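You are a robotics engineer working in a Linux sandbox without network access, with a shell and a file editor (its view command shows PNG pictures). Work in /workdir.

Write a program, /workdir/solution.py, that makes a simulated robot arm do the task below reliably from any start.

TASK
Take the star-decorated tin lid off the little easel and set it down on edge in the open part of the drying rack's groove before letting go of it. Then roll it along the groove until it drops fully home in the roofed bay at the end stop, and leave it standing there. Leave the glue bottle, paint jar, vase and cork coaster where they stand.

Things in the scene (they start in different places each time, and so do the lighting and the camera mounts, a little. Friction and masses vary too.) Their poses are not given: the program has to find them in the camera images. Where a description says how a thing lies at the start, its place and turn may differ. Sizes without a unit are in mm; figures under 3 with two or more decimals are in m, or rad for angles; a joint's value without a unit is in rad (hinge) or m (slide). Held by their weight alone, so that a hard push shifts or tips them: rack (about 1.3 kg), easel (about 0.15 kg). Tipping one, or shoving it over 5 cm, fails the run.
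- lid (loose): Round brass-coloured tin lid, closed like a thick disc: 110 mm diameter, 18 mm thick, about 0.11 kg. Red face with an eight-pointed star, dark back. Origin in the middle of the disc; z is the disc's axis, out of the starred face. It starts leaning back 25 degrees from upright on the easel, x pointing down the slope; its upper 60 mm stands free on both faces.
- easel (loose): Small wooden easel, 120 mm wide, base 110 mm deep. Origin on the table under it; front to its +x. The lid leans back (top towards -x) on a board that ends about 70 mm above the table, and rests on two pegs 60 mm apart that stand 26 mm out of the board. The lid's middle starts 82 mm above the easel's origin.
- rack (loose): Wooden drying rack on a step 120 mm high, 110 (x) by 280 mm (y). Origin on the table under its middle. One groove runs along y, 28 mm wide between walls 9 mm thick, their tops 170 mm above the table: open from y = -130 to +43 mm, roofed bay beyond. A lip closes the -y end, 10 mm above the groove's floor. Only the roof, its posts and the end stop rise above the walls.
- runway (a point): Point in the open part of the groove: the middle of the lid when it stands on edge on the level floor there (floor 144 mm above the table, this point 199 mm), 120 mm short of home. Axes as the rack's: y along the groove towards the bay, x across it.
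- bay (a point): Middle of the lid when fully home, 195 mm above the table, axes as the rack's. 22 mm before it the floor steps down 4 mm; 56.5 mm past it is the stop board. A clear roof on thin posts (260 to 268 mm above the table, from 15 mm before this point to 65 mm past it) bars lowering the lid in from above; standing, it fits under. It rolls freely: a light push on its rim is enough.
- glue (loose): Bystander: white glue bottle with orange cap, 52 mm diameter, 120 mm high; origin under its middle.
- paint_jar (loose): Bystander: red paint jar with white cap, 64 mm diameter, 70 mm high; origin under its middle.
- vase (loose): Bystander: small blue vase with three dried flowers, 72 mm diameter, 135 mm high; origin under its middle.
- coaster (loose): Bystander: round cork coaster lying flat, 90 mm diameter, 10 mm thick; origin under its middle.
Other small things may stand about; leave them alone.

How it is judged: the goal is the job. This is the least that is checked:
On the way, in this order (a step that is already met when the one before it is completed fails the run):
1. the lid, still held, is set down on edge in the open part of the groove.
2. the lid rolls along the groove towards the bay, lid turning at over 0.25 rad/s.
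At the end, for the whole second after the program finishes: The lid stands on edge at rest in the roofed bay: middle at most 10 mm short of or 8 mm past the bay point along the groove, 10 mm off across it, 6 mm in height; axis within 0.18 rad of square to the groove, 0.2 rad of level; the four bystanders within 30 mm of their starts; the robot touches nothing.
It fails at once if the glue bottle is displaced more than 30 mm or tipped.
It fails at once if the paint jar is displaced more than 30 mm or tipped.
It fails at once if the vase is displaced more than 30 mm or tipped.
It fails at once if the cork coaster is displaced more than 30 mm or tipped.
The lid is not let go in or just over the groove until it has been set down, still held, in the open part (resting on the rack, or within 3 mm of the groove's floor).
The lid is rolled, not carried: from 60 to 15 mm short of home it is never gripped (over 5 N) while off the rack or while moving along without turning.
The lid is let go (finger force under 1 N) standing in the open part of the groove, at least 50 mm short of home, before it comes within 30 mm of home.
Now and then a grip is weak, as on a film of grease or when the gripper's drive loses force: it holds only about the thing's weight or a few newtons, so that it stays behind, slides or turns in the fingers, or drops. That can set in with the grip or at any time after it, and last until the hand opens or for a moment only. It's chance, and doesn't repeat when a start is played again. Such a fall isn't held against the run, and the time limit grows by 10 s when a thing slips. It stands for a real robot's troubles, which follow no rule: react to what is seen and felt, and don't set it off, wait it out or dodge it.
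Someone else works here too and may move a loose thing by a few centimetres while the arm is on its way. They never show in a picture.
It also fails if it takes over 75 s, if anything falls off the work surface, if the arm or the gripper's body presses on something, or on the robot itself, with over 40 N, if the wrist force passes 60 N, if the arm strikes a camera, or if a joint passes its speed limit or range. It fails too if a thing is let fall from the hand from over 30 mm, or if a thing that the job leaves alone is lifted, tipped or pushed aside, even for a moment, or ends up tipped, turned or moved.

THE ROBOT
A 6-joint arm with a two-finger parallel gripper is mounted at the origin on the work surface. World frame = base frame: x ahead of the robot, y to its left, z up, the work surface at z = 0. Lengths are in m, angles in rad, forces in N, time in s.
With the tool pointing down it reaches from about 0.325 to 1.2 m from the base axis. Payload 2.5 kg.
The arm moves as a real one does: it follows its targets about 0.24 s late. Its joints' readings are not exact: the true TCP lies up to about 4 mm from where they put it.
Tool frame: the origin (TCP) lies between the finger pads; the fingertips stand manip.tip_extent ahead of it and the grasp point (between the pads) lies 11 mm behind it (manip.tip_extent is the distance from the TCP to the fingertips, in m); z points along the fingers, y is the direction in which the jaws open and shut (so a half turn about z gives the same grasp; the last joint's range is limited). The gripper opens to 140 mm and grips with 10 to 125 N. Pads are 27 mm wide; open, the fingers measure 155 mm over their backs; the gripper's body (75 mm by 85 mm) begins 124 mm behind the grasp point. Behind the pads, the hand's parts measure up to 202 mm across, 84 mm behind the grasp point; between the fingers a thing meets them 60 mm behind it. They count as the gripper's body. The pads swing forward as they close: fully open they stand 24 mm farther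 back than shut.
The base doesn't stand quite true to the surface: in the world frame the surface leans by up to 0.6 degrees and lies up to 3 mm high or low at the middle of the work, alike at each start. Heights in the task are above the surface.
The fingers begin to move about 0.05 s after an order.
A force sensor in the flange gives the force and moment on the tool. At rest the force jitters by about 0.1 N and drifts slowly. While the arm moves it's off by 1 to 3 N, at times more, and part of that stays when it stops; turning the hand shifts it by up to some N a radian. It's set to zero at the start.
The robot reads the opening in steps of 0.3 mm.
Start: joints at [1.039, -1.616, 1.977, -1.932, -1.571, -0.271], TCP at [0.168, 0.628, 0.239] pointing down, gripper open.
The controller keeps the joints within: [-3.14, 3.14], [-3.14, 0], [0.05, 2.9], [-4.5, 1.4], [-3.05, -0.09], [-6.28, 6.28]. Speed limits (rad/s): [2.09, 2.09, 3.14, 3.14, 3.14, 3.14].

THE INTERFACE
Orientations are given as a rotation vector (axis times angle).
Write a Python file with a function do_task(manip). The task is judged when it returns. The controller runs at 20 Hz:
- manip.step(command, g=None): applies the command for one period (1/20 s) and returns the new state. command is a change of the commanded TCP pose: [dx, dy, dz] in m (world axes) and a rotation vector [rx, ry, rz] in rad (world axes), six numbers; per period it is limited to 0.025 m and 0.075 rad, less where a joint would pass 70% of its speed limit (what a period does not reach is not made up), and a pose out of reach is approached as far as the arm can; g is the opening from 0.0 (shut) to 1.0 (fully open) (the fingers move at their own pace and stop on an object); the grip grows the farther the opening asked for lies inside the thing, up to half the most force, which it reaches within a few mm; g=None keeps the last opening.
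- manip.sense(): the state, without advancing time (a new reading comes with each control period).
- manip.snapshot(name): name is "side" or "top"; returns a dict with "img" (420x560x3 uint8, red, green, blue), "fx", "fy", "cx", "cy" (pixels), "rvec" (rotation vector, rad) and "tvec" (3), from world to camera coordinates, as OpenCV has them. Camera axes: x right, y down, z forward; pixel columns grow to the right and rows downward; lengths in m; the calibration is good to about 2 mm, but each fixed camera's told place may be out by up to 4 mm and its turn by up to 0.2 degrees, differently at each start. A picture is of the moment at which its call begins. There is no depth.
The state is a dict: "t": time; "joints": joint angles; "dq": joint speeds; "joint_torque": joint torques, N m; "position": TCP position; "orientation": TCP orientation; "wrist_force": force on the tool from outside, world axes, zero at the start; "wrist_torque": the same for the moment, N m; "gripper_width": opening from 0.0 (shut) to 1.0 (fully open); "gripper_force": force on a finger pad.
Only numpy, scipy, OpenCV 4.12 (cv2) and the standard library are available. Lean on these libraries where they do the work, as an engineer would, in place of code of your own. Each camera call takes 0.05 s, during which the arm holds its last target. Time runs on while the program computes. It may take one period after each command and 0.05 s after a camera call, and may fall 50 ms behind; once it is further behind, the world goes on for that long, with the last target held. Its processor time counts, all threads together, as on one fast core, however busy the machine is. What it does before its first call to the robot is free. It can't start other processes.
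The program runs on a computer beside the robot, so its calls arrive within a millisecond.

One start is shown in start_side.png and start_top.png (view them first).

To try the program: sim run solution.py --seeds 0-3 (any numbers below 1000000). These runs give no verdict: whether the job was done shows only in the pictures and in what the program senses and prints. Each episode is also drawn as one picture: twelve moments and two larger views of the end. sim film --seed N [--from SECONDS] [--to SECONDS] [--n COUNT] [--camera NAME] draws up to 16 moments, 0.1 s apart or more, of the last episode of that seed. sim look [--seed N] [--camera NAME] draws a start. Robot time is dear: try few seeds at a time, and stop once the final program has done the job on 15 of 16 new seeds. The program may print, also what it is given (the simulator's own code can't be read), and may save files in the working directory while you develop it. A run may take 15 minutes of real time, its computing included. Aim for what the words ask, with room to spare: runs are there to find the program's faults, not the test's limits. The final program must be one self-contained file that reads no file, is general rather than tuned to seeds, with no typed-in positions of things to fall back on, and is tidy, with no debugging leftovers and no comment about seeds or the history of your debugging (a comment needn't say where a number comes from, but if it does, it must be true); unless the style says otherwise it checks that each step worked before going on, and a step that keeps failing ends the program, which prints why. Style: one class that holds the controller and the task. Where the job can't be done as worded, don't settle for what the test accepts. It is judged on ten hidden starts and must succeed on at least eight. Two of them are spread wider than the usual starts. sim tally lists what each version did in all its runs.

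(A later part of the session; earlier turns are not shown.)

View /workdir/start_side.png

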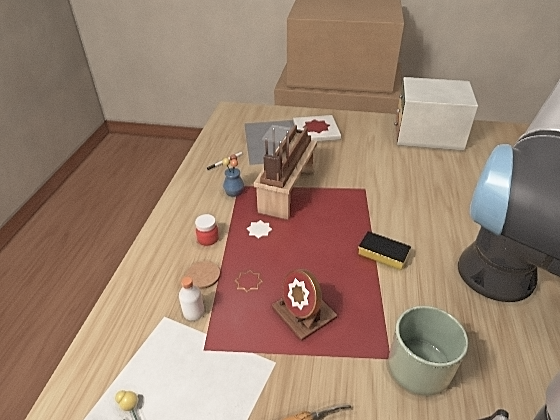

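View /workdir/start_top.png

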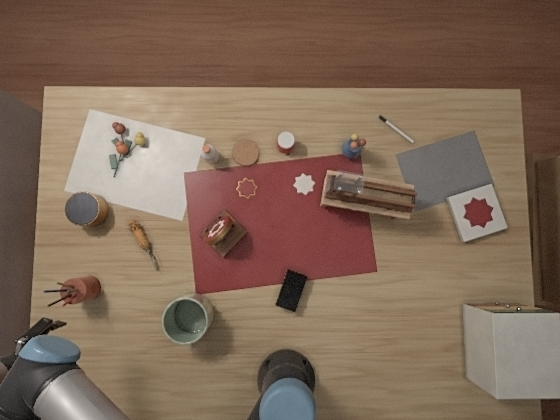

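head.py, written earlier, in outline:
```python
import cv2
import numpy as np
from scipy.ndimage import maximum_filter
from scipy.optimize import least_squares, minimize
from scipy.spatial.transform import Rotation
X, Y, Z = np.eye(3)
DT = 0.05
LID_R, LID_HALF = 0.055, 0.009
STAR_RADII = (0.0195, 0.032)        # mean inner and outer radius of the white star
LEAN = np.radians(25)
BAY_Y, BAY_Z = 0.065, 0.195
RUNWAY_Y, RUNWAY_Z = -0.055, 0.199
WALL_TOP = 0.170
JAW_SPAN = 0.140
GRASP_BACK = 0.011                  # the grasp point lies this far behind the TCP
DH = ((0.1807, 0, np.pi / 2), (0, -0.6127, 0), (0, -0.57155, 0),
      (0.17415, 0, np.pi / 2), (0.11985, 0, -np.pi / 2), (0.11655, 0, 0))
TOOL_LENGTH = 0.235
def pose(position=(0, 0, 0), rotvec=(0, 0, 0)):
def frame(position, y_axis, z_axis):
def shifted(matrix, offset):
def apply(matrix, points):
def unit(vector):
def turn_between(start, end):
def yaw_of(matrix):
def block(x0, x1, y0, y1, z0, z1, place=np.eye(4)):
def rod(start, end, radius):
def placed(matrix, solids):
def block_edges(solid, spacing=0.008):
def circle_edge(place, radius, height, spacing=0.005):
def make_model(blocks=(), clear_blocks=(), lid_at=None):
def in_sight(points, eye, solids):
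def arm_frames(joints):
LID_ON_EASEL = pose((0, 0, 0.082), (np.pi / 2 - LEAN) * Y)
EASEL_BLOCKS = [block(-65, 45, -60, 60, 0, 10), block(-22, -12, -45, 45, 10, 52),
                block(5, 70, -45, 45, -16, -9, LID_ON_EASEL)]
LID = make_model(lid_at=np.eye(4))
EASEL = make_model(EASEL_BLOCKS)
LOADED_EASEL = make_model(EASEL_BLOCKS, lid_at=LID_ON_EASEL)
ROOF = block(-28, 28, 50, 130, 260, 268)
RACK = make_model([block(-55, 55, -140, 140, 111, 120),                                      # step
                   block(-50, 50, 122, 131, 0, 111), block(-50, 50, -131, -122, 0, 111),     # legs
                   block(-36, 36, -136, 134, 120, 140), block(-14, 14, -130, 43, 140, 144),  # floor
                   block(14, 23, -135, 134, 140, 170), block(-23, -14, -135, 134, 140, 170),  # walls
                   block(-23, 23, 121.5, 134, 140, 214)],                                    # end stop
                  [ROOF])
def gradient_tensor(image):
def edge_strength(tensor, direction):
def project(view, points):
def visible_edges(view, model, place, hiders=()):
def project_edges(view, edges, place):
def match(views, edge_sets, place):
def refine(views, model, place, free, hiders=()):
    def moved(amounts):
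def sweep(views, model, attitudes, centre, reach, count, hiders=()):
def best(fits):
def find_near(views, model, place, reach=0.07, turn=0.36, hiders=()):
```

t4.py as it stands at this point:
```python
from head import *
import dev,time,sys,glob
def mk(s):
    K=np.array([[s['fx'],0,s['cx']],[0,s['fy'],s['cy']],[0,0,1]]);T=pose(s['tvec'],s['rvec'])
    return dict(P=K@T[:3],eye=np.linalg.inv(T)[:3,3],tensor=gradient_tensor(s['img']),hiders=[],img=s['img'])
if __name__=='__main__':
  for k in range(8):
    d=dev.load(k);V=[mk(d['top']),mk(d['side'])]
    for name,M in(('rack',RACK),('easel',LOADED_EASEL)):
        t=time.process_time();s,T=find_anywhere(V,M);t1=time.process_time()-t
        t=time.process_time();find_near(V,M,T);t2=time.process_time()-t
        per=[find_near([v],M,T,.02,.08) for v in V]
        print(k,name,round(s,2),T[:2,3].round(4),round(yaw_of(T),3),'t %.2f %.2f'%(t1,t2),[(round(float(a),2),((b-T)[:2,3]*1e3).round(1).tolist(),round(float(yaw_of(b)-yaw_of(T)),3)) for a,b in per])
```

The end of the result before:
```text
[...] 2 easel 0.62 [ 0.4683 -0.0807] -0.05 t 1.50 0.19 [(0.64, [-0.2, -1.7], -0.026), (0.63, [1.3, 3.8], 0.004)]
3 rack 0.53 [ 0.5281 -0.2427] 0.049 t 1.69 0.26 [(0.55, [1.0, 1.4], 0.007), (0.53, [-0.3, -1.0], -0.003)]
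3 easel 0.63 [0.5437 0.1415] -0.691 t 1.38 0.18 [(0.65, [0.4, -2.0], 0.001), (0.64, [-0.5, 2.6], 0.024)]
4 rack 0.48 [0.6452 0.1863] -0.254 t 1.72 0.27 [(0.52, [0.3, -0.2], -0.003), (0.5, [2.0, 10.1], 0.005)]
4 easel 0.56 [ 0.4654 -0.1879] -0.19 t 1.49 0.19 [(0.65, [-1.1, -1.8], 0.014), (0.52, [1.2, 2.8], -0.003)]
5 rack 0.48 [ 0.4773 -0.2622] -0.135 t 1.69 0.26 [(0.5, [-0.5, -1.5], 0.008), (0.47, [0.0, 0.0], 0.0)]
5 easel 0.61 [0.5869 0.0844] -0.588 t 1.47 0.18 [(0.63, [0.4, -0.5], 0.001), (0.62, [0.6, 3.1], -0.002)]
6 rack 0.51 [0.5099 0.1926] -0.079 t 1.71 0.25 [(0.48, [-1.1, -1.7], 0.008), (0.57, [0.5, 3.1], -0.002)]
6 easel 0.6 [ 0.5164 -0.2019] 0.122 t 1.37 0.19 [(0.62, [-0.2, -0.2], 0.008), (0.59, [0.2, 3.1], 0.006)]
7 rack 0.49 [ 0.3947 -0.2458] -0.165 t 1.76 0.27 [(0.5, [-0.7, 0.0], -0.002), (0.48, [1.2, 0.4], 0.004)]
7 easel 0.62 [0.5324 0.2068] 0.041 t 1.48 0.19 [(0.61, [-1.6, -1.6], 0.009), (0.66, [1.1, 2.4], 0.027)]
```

```bash
cd /workdir; cat > rec.py <<'E'
import pickle,hashlib,numpy as np
class Rec:
    def __init__(s,m): s.m=m;s.tip_extent=m.tip_extent;s.log=[];s.snaps=[];s.notes=[]
    def sense(s): return s.m.sense()
    def step(s,c,g=None):
        st=s.m.step(c,g);s.log.append((np.array(c),g,st));return st
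    def snapshot(s,n):
        st=s.m.sense();r=s.m.snapshot(n);s.snaps.append((n,st,r));return r
    def save(s):
        h=hashlib.md5(s.snaps[0][2]['rvec'].tobytes()).hexdigest()[:5]
        pickle.dump((s.log,s.snaps,s.notes),open(f'/workdir/data/r_{h}.pkl','wb'));print('log',h)
E
cat > exp1.py <<'E'
import sys;sys.path.insert(0,'/workdir')
from head import *
from rec import Rec
class C:
    def __init__(s,m):
        s.m=m;s.st=m.sense();s.tg=s.tcp()
    def tcp(s): return pose(s.st['position'],s.st['orientation'])
    def tick(s,T=None,g=None):
        T=s.tg if T is None else T
        s.st=s.m.step(np.r_[(T-s.tg)[:3,3],turn_between(s.tg,T)],g);s.tg=T
    def wait(s,t,g=None):
        for _ in range(int(t/DT)): s.tick(g=g)
    def move(s,G,v=.3,g=None,w=.4):
        A=s.tg;d=(G-A)[:3,3];r=turn_between(A,G);n=int(max(np.linalg.norm(d)/v,np.linalg.norm(r)/.9,.25)*1.57/DT)+1
        for k in range(1,n+1):
            f=(1-np.cos(np.pi*k/n))/2;T=pose(rotvec=r*f)@A;T[:3,3]=A[:3,3]+d*f;s.tick(T,g)
        s.wait(w);print('t %.1f err'%s.st['t'],((s.tcp()-s.tg)[:3,3]*1e3).round(1),s.st['wrist_force'].round(1),round(s.st['gripper_width']*140,1),round(s.st['gripper_force'],1))
    def look(s):
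        V=[]
        for n in('top','side'):
            p=s.m.snapshot(n);K=np.array([[p['fx'],0,p['cx']],[0,p['fy'],p['cy']],[0,0,1]]);T=pose(p['tvec'],p['rvec'])
            V.append(dict(P=K@T[:3],eye=np.linalg.inv(T)[:3,3],tensor=gradient_tensor(np.float32(p['img'])),hiders=[]))
        return V
    def run(s):
        V=s.look();rack=find_anywhere(V,RACK)[1];easel=find_anywhere(V,LOADED_EASEL)[1];lid=easel@LID_ON_EASEL
        s.m.notes.append((rack,easel))
        s.move(shifted(s.tg,.1*Z),g=.5,w=0)
        G=frame(apply(lid,[-.025+.011,0,0]),lid[:3,2],lid[:3,0]);pre=G@pose(-.08*Z)
        H=pre.copy();H[2,3]=.34;s.move(H,w=0);s.move(pre);s.look();s.move(G,.1)
        for g in np.linspace(.5,0,20): s.tick(g=g)
        s.wait(.4);s.look();s.move(G@pose(-.04*Z),.1);s.look()
        H=s.tg.copy();H[2,3]=.36;s.move(H,w=0)
        P=frame(apply(rack,[0,RUNWAY_Y,RUNWAY_Z+.014]),rack[:3,0],-Z)
        H=P.copy();H[2,3]=.36;s.move(H);s.look();s.move(shifted(P,.04*Z));s.look()
        f0=s.st['wrist_force'][2]
        for k in range(120):
            s.tick(shifted(s.tg,-.0005*Z))
            if s.st['wrist_force'][2]-f0>4: break
        print('contact',(s.tcp()-P)[:3,3]*1e3,(s.tg-P)[:3,3]*1e3)
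        s.tick(shifted(s.tg,(s.tcp()-s.tg)[2,3]*Z));s.wait(.6);s.look()
        for g in np.linspace(.1,.45,10): s.tick(g=g)
        s.wait(.5);s.look();s.move(shifted(s.tg,.09*Z));s.look()
        B=frame(apply(rack,[0,RUNWAY_Y-.055-.0135-.02,.195]),rack[:3,0],-Z)
        s.move(shifted(B,.1*Z),g=0);s.look();s.move(B,.1);s.look()
        for k in range(100):
            s.tick(shifted(s.tg,.00125*rack[:3,1]))
            if k%8==0: s.look()
        s.wait(1);s.look();s.move(shifted(s.tg,-.02*rack[:3,1]+.12*Z));s.look()
def do_task(m):
    r=Rec(m)
    try: C(r).run()
    finally: r.save()
E
sim run exp1.py --seeds 2 --film
```

```text
seed 2: ran (37.3 s, 2.4 s of it while the program computed)
  peaks (forces smoothed over 0.04 s; joint_speed as a share of its limit): {'wrist_N': 12.72, 'joint_speed': 0.52}; upsets: ['rack was moved 19 mm at 32.2 s']
  printed:
    t 3.0 err [  0.4   0.7 -37.8] [-0.  -1.7  0.6] 70.1 0.0
    t 7.0 err [-2.9  8.3 -0.1] [ 0.1 -0.3  1.1] 70.1 0.0
    t 8.3 err [ 0.  -0.   1.4] [-0.4  0.3  1.1] 70.1 0.0
    t 10.2 err [-0.2  0.   0.3] [-0.5 -0.2  0.4] 70.1 0.0
    t 12.7 err [ 0.2  0.  -0.7] [-0.4 -0.9 -0.4] 16.9 60.7
    t 14.0 err [  0.7  -0.7 -25.8] [-1.4 -0.9 -0.1] 16.9 60.7
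    t 15.9 err [-0.5 -0.9 -0.2] [ 0.   0.6 -1.4] 16.9 60.8
    t 17.0 err [-0.1  0.   1.6] [ 0.5 -1.  -2.1] 16.9 60.8
    contact [ 0.04421208  0.01460958 -2.10379388] [ 0.   0.  -4.5]
    t 24.2 err [ 0.2  0.  -1.9] [ 0.7 -0.3 -0.2] 63.1 0.0
    t 25.2 err [0.6 1.9 0.2] [ 0.2 -0.3 -1.1] 0.0 0.0
    t 27.4 err [-0.   0.   0.3] [-0.2 -0.4 -0.3] 0.0 0.0
    t 35.9 err [ 0.3  0.3 -1.7] [ 0.5 -0.3 -0.4] 0.0 0.0
    log bd91b
seed 2 drawn, picture: /workdir/pics/film_9_2.png
1 run
```

View /workdir/pics/film_9_2.png

```bash
cd /workdir; cat > t5.py <<'E'
import pickle,sys
from head import *
from t4 import mk
log,snaps,notes=pickle.load(open('data/r_bd91b.pkl','rb'));rack,easel=notes[0]
np.set_printoptions(suppress=True,linewidth=200)
for c,g,s in log:
    t=s['t']
    if 10.2<t<11.7 or 20.5<t<23 or (27.5<t<35 and round(t*20)%3==0): print('%.2f'%t,(apply(np.linalg.inv(rack),s['position'])*1e3).round(1),(s['wrist_force']@rack[:3,:3]).round(1),(s['wrist_torque']@rack[:3,:3]).round(2),g,round(s['gripper_width']*140,1),round(s['gripper_force'],1))
ims={'top':[],'side':[]}
for n,s,p in snaps[2:]:
    v=mk(dict(p,img=np.float32(p['img'])));u=project(v,s['position']);k=2.4
    im=cv2.warpAffine(p['img'],np.array([[k,0,160-k*u[0]],[0,k,160-k*u[1]]]),(320,320),flags=cv2.INTER_CUBIC)[...,::-1].copy();cv2.putText(im,'%.1f'%s['t'],(5,20),0,.6,(255,255,255),2);ims[n].append(im)
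for n,l in ims.items():
    l+=[l[0]*0]*(-len(l)%5);cv2.imwrite(f'pics/o_{n}.png',np.vstack([np.hstack(l[i:i+5]) for i in range(0,len(l),5)]))
E
python3 t5.py
```

View /workdir/pics/o_side.png

View /workdir/pics/o_top.png

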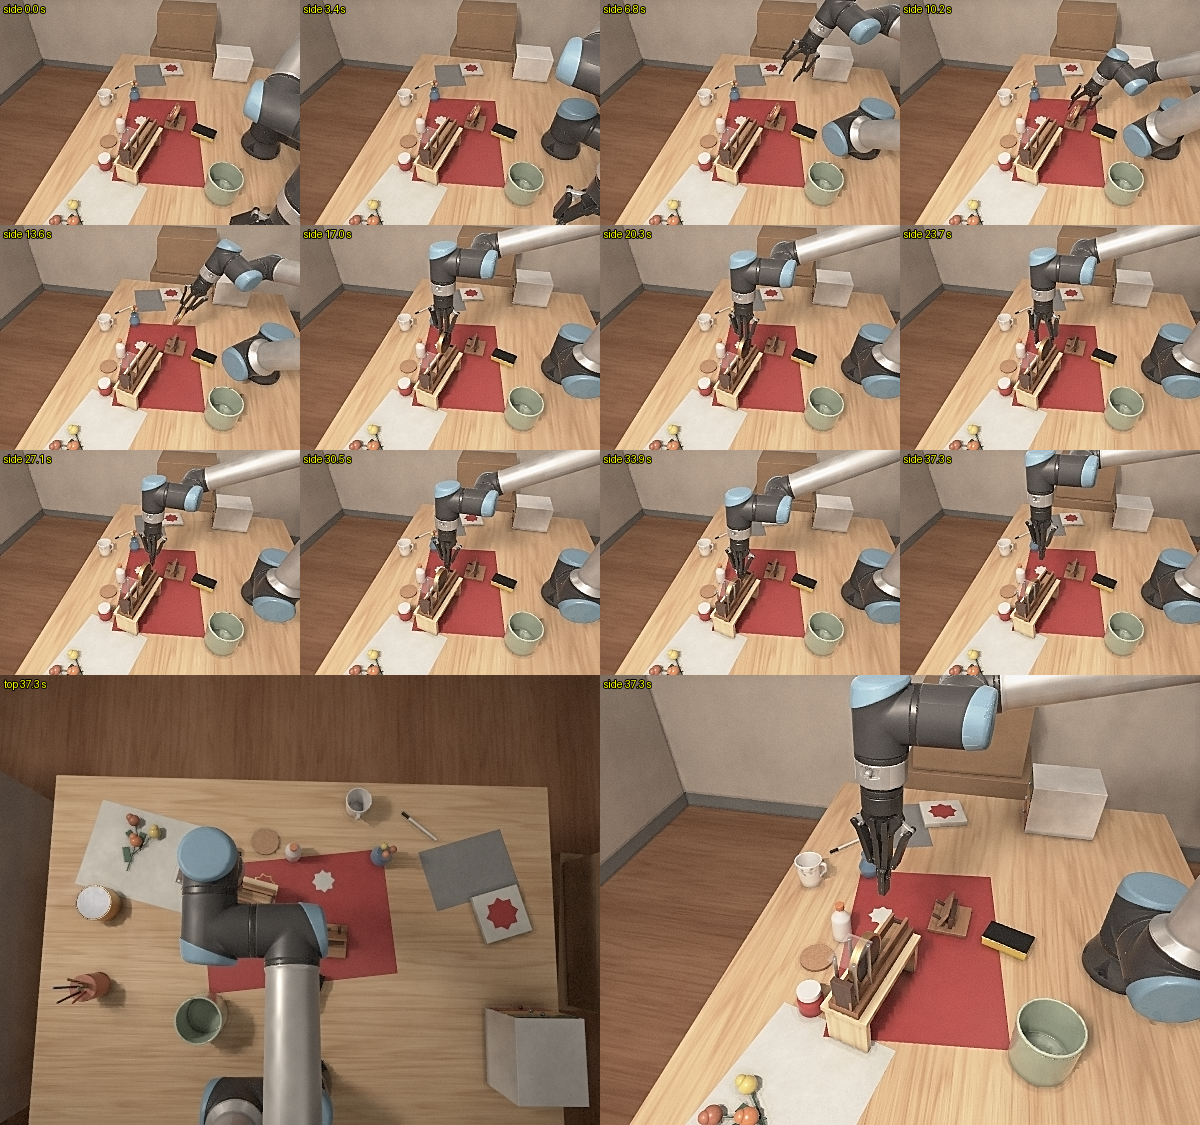

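```text
10.25 [ -56.2 -323.7   94.8] [-0.3 -0.6  0.3] [-0.19  0.98 -0.01] 0.4736842105263158 70.1 0.0
10.30 [ -56.2 -323.7   94.8] [-0.2 -0.4  0.4] [-0.19  0.98 -0.01] 0.4473684210526316 66.4 0.0
10.35 [ -56.1 -323.7   94.7] [-0.6 -0.3  0.4] [-0.2   0.97 -0.01] 0.42105263157894735 62.7 0.0
10.40 [ -56.1 -323.7   94.7] [-0.6 -0.3  0.4] [-0.19  0.98 -0.01] 0.39473684210526316 59.1 0.0
10.45 [ -56.1 -323.7   94.7] [-0.4 -0.2  0.4] [-0.19  0.98 -0.01] 0.368421052631579 55.4 0.0
10.50 [ -56.1 -323.7   94.7] [-0.4 -0.3  0.5] [-0.2   0.98 -0.01] 0.34210526315789475 51.8 0.0
10.55 [ -56.1 -323.7   94.7] [-0.5 -0.1  0.4] [-0.19  0.98 -0.01] 0.3157894736842105 48.1 0.0
10.60 [ -56.1 -323.7   94.7] [-0.6 -0.4  0.6] [-0.19  0.98 -0.01] 0.2894736842105263 44.5 0.0
10.65 [ -56.1 -323.7   94.7] [-0.4 -0.4  0.5] [-0.19  0.97 -0.01] 0.26315789473684215 40.8 0.0
10.70 [ -56.1 -323.7   94.7] [-0.1 -0.1  0.4] [-0.19  0.98 -0.01] 0.2368421052631579 36.9 0.0
10.75 [ -56.1 -323.7   94.7] [-0.3 -0.2  0.1] [-0.19  0.98 -0.  ] 0.21052631578947367 33.2 0.0
10.80 [ -56.1 -323.7   94.7] [-0.5 -0.3  0.8] [-0.18  0.98 -0.01] 0.1842105263157895 29.5 0.0
10.85 [ -56.1 -323.7   94.7] [-0.2 -0.4  0.4] [-0.19  0.98 -0.02] 0.1578947368421053 25.9 0.0
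10.90 [ -56.1 -323.7   94.7] [-0.6 -0.6  0.2] [-0.3   1.16 -0.04] 0.13157894736842107 22.2 0.2
10.95 [ -56.2 -323.7   94.6] [-0.4 -0.3 -0.1] [-0.17  1.09  0.01] 0.10526315789473684 18.6 0.1
11.00 [ -56.1 -323.7   94.7] [-0.9 -0.4  1.1] [-0.16  1.17  0.02] 0.07894736842105265 16.9 57.9
11.05 [ -56.1 -323.7   94.7] [-0.9 -0.5  1.1] [-0.14  1.15  0.01] 0.052631578947368474 16.9 60.9
11.10 [ -56.1 -323.7   94.7] [-1.1 -0.3  1.1] [-0.14  1.15  0.02] 0.026315789473684237 16.9 60.9
11.15 [ -56.1 -323.7   94.7] [-0.9 -0.7  0.7] [-0.15  1.15  0.02] 0.0 16.9 60.9
11.20 [ -56.1 -323.7   94.7] [-1.  -0.2  1.5] [-0.14  1.16  0.02] None 16.9 60.9
11.25 [ -56.1 -323.7   94.7] [-1.2 -0.3  0.9] [-0.14  1.15  0.02] None 16.9 60.9
11.30 [ -56.1 -323.7   94.7] [-1.1 -0.5  1.2] [-0.14  1.15  0.02] None 16.9 60.9
11.35 [ -56.1 -323.7   94.7] [-0.8 -0.5  1.4] [-0.15  1.15  0.02] None 16.9 60.9
11.40 [ -56.1 -323.7   94.7] [-0.7 -0.4  1.1] [-0.15  1.15  0.01] None 16.9 60.9
11.45 [ -56.1 -323.7   94.7] [-1.  -0.8  0.9] [-0.15  1.16  0.01] None 16.9 60.9
11.50 [ -56.1 -323.7   94.7] [-1.1 -0.9  1.3] [-0.16  1.15  0.01] None 16.9 60.9
11.55 [ -56.1 -323.7   94.7] [-1.  -0.3  1.4] [-0.14  1.16  0.02] None 16.9 60.9
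20.55 [ -0.1 -55.  220.7] [ 0.4 -0.6 -1.8] [ 0.01 -0.   -0.01] None 16.9 60.8
20.60 [ -0.1 -55.  220.2] [ 0.3 -0.1 -1.6] [ 0. -0.  0.] None 16.9 60.8
20.65 [ -0.1 -55.  219.7] [ 0.1 -0.  -1.6] [ 0.01 -0.   -0.01] None 16.9 60.8
20.70 [ -0.1 -55.  219.2] [ 0.4  0.1 -1.7] [ 0.01 -0.   -0.  ] None 16.9 60.8
20.75 [ -0.1 -55.  218.7] [-0.1 -0.1 -1.4] [ 0.01 -0.01 -0.01] None 16.9 60.8
20.80 [ -0.1 -55.  218.2] [ 0.1 -0.5 -1.3] [ 0.01 -0.   -0.01] None 16.9 60.8
20.85 [ -0.1 -55.  217.7] [ 0.1 -0.6 -1.4] [ 0.01  0.   -0.01] None 16.9 60.8
20.90 [ -0.1 -55.  217.2] [-0.1 -1.1 -1. ] [ 0.   -0.01 -0.  ] None 16.9 60.8
20.95 [ -0.1 -55.  216.7] [ 0.2 -0.4 -1.4] [ 0.01 -0.01 -0.01] None 16.9 60.8
21.00 [ -0.1 -55.  216.2] [ 0.2  0.1 -1.1] [ 0.01 -0.01  0.  ] None 16.9 60.8
21.05 [ -0.1 -55.  215.7] [-0.1  0.8 -1.2] [ 0.   -0.01  0.  ] None 16.9 60.8
21.10 [ -0.1 -55.  215.2] [ 0.4  0.9 -1.5] [0.   0.   0.01] None 16.9 60.8
21.15 [ -0.1 -55.  214.7] [-0.1 -0.2 -1.4] [ 0.01 -0.01  0.  ] None 16.9 60.8
21.20 [ -0.1 -55.  214.2] [-0.6 -0.2 -1.3] [ 0.01 -0.01  0.  ] None 16.9 60.8
21.25 [ -0.1 -55.  213.7] [-0.4  0.1 -1.5] [ 0.01 -0.01  0.  ] None 16.9 60.8
21.30 [ -0.1 -55.  213.2] [-0.4  0.4 -1.6] [ 0.01 -0.01 -0.  ] None 16.9 60.8
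21.35 [ -0.1 -55.  212.7] [ 0.   0.1 -1.3] [ 0.01 -0.01  0.  ] None 16.9 60.8
21.40 [ -0.1 -55.  212.2] [ 0.2 -0.2 -1.8] [ 0. -0.  0.] None 16.9 60.8
21.45 [ -0.1 -55.  211.7] [-0.1 -0.4 -1.4] [ 0.01 -0.01  0.  ] None 16.9 60.8
21.50 [ -0.1 -55.  211.2] [ 0.5  0.1 -1.2] [ 0.01 -0.    0.  ] None 16.9 60.8
21.55 [  0.  -55.  210.9] [-1.7 -0.3  7.6] [-0.12  0.8  -0.01] None 16.9 61.8
21.60 [  0.3 -54.9 210.8] [-3.2 -1.  13. ] [-0.29  1.24 -0.02] None 16.9 62.4
21.65 [  0.5 -54.9 210.8] [-3.1 -1.3 13.5] [-0.35  1.26 -0.02] None 16.9 62.5
21.70 [  0.5 -54.9 210.8] [-1.9 -1.1 10.4] [-0.29  0.89 -0.02] None 16.9 62.1
21.75 [  0.5 -54.9 210.9] [-1.3 -0.8  7.1] [-0.19  0.48 -0.01] None 16.9 61.8
21.80 [  0.4 -54.9 210.9] [-0.1 -0.8  4.8] [-0.11  0.12 -0.01] None 16.9 61.5
21.85 [  0.3 -54.9 211. ] [ 0.7 -0.8  3.4] [-0.05 -0.13 -0.01] None 16.9 61.3
21.90 [  0.3 -54.9 211. ] [ 1.1 -0.7  2.2] [-0.01 -0.31 -0.  ] None 16.9 61.2
21.95 [  0.3 -54.9 211. ] [ 1.3 -0.6  1.7] [ 0.03 -0.29 -0.01] None 16.9 61.2
22.00 [  0.2 -55.  211. ] [ 1.2 -0.7  1.7] [ 0.03 -0.27 -0.01] None 16.9 61.2
22.05 [  0.2 -55.  211. ] [ 1.5 -0.9  1.2] [ 0.04 -0.25 -0.01] None 16.9 61.2
22.10 [  0.2 -55.  211. ] [ 1.2 -0.7  1.1] [ 0.04 -0.26 -0.01] None 16.9 61.2
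22.15 [  0.2 -55.  211. ] [ 1.2 -0.6  1.2] [ 0.03 -0.25 -0.01] None 16.9 61.2
22.30 [  0.1 -55.  211. ] [ 1.3 -0.4  1.2] [ 0.04 -0.23 -0.01] 0.1 16.9 61.2
22.35 [  0.1 -55.  211. ] [ 1.1 -0.6  1. ] [ 0.04 -0.24 -0.01] 0.1388888888888889 16.9 61.2
22.40 [  0.  -55.  210.9] [ 0.6 -1.1  0.2] [-0.    0.02 -0.01] 0.17777777777777778 19.3 0.0
22.45 [  0.  -55.  210.9] [ 0.7 -0.7  0.3] [ 0.    0.   -0.02] 0.21666666666666667 24.6 0.0
22.50 [  0.  -55.  210.9] [ 0.5 -1.2  0.1] [ 0.    0.   -0.01] 0.25555555555555554 29.9 0.0
22.55 [ -0.  -55.  210.9] [ 0.9 -1.2 -0. ] [ 0.01  0.   -0.02] 0.29444444444444445 35.5 0.0
22.60 [  0.  -55.  210.9] [ 0.6 -1.1  0.1] [ 0.   -0.   -0.02] 0.33333333333333337 40.8 0.0
22.65 [  0.  -55.  210.9] [ 0.6 -1.1  0.1] [-0.   -0.   -0.02] 0.37222222222222223 46.5 0.0
22.70 [  0.  -55.  210.9] [ 0.7 -1.2  0.4] [-0.    0.01 -0.02] 0.4111111111111111 51.8 0.0
22.75 [  0.  -55.  210.9] [ 0.8 -1.   0.2] [ 0.01  0.   -0.01] 0.45 57.1 0.0
22.80 [  0.  -55.  210.9] [ 0.7 -1.4  0.3] [ 0.   -0.   -0.02] None 62.7 0.0
22.85 [  0.  -55.  210.9] [ 0.8 -1.2  0.2] [ 0.   -0.   -0.01] None 63.1 0.0
22.90 [  0.  -55.  210.9] [ 0.5 -1.1  0.3] [ 0.   -0.   -0.01] None 63.1 0.0
22.95 [  0.  -55.  210.9] [ 0.9 -0.7  0.3] [ 0.    0.01 -0.02] None 63.1 0.0
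27.75 [   0.  -142.3  195. ] [-0.  -0.1  0.3] [-0.02 -0.01 -0.  ] None 0.0 0.0
27.90 [   0.  -139.9  195. ] [ 0.  -0.9  0.4] [-0.01 -0.01 -0.02] None 0.0 0.0
28.20 [   0.  -133.8  195. ] [ 0.3 -0.7  0.5] [ 0.   -0.01 -0.  ] None 0.0 0.0
28.35 [   0.  -131.2  195. ] [ 0.3 -1.   0.6] [-0.01 -0.01 -0.  ] None 0.0 0.0
28.50 [   0.  -127.9  195. ] [ 0.6 -1.1  0.4] [-0.15  0.01 -0.01] None 0.0 0.2
28.65 [   0.  -124.6  195. ] [ 1.2 -0.8  0.2] [ 0.02 -0.   -0.01] None 0.0 0.0
28.80 [   0.  -122.2  195. ] [ 1.1 -1.1  0.8] [-0.01 -0.01 -0.01] None 0.0 0.0
28.95 [   0. -119.  195.] [ 0.2 -0.9  0.4] [-0.08 -0.   -0.01] None 0.0 0.1
29.25 [   0. -113.  195.] [-0.  -1.4  0.1] [-0.   -0.01 -0.02] None 0.0 0.0
29.40 [   0.  -110.2  195. ] [-0.2 -1.2  0.6] [-0.15 -0.01 -0.01] None 0.0 0.2
29.70 [   0.  -103.8  195. ] [ 0.3 -0.5 -0.1] [ 0.    0.   -0.01] None 0.0 0.0
29.85 [   0.  -101.2  195. ] [-0.3 -1.5  0.2] [-0.14  0.   -0.02] None 0.0 0.2
30.00 [  0.  -97.9 195. ] [-0.4 -2.   0.7] [-0.13 -0.   -0.02] None 0.0 0.2
30.15 [  0.  -94.6 195. ] [ 0.3 -0.7  0.2] [-0.08  0.   -0.  ] None 0.0 0.1
30.30 [  0.  -92.2 195. ] [ 0.3 -0.6  0.2] [-0.13 -0.   -0.01] None 0.0 0.2
30.45 [  0. -89. 195.] [ 0.1 -1.5  0.3] [-0.15  0.   -0.01] None 0.0 0.2
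30.75 [  0. -83. 195.] [ 0.2 -0.7 -0.1] [-0.01  0.   -0.01] None 0.0 0.0
30.90 [  0.  -80.2 195. ] [ 0.3 -1.8  0.7] [-0.14 -0.01 -0.01] None 0.0 0.2
31.20 [  0.  -73.8 195. ] [ 0.5 -1.  -0.4] [ 0.    0.   -0.02] None 0.0 0.0
31.35 [  0.  -71.2 195. ] [ 0.5 -1.7  0. ] [-0.15  0.01 -0.01] None 0.0 0.2
31.50 [  0.  -67.9 195. ] [ 0.4 -1.2 -0. ] [-0.14  0.01 -0.01] None 0.0 0.2
31.65 [  0.  -64.6 195. ] [ 0.6 -0.7  0.7] [-0.09 -0.   -0.01] None 0.0 0.2
31.80 [  0.  -62.2 195. ] [ 0.5 -1.   0.2] [-0.13  0.   -0.  ] None 0.0 0.2
31.95 [  0. -59. 195.] [-0.8 -1.3 -0. ] [-0.15 -0.   -0.01] None 0.0 0.2
32.25 [  0. -53. 195.] [-0.2 -0.6 -0.3] [-0.01 -0.   -0.01] None 0.0 0.0
32.40 [  0.  -50.1 195. ] [-0.1 -1.5 -0.2] [-0.15  0.01 -0.02] None 0.0 0.2
32.70 [  0.  -43.8 195. ] [-0.5 -0.7  0. ] [ 0.    0.   -0.01] None 0.0 0.0
32.85 [  0.  -41.2 195. ] [-0.3 -0.6  0.5] [-0.14 -0.   -0.01] None 0.0 0.2
33.00 [  0.  -37.9 195. ] [ 0.2 -1.1  0.5] [-0.14 -0.   -0.01] None 0.0 0.2
33.15 [  0.  -34.6 195. ] [-0.4 -1.6  0.3] [-0.09 -0.01 -0.02] None 0.0 0.2
33.30 [  0.  -32.2 195. ] [ 0.1 -1.5  0.3] [-0.14 -0.01 -0.02] None 0.0 0.2
33.45 [  0. -29. 195.] [ 0.1 -1.4  0.1] [-0.14  0.   -0.02] None 0.0 0.2
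33.75 [  0. -23. 195.] [ 0.5 -1.1 -0. ] [-0.01 -0.01 -0.01] None 0.0 0.0
33.90 [  0.  -20.5 195. ] [-0.2 -1.1  0. ] [ 0.02 -0.01 -0.02] None 0.0 0.0
34.05 [  0.  -19.2 195. ] [ 0.7 -0.9 -0.3] [ 0.01  0.01 -0.02] None 0.0 0.0
34.20 [ -0.  -18.7 195. ] [ 0.7 -1.  -0.6] [ 0.01  0.01 -0.01] None 0.0 0.0
34.35 [  0.  -18.6 195. ] [ 0.6 -0.9 -0.4] [ 0.01  0.01 -0.01] None 0.0 0.0
34.50 [ -0.  -18.5 195. ] [ 0.7 -1.  -0.6] [ 0.    0.01 -0.01] None 0.0 0.0
34.65 [  0.  -18.5 195. ] [ 0.8 -1.  -0.8] [ 0.01  0.02 -0.01] None 0.0 0.0
34.95 [ -0.  -18.5 195.1] [ 0.7 -0.7 -0.9] [ 0.    0.01 -0.01] None 0.0 0.0
```

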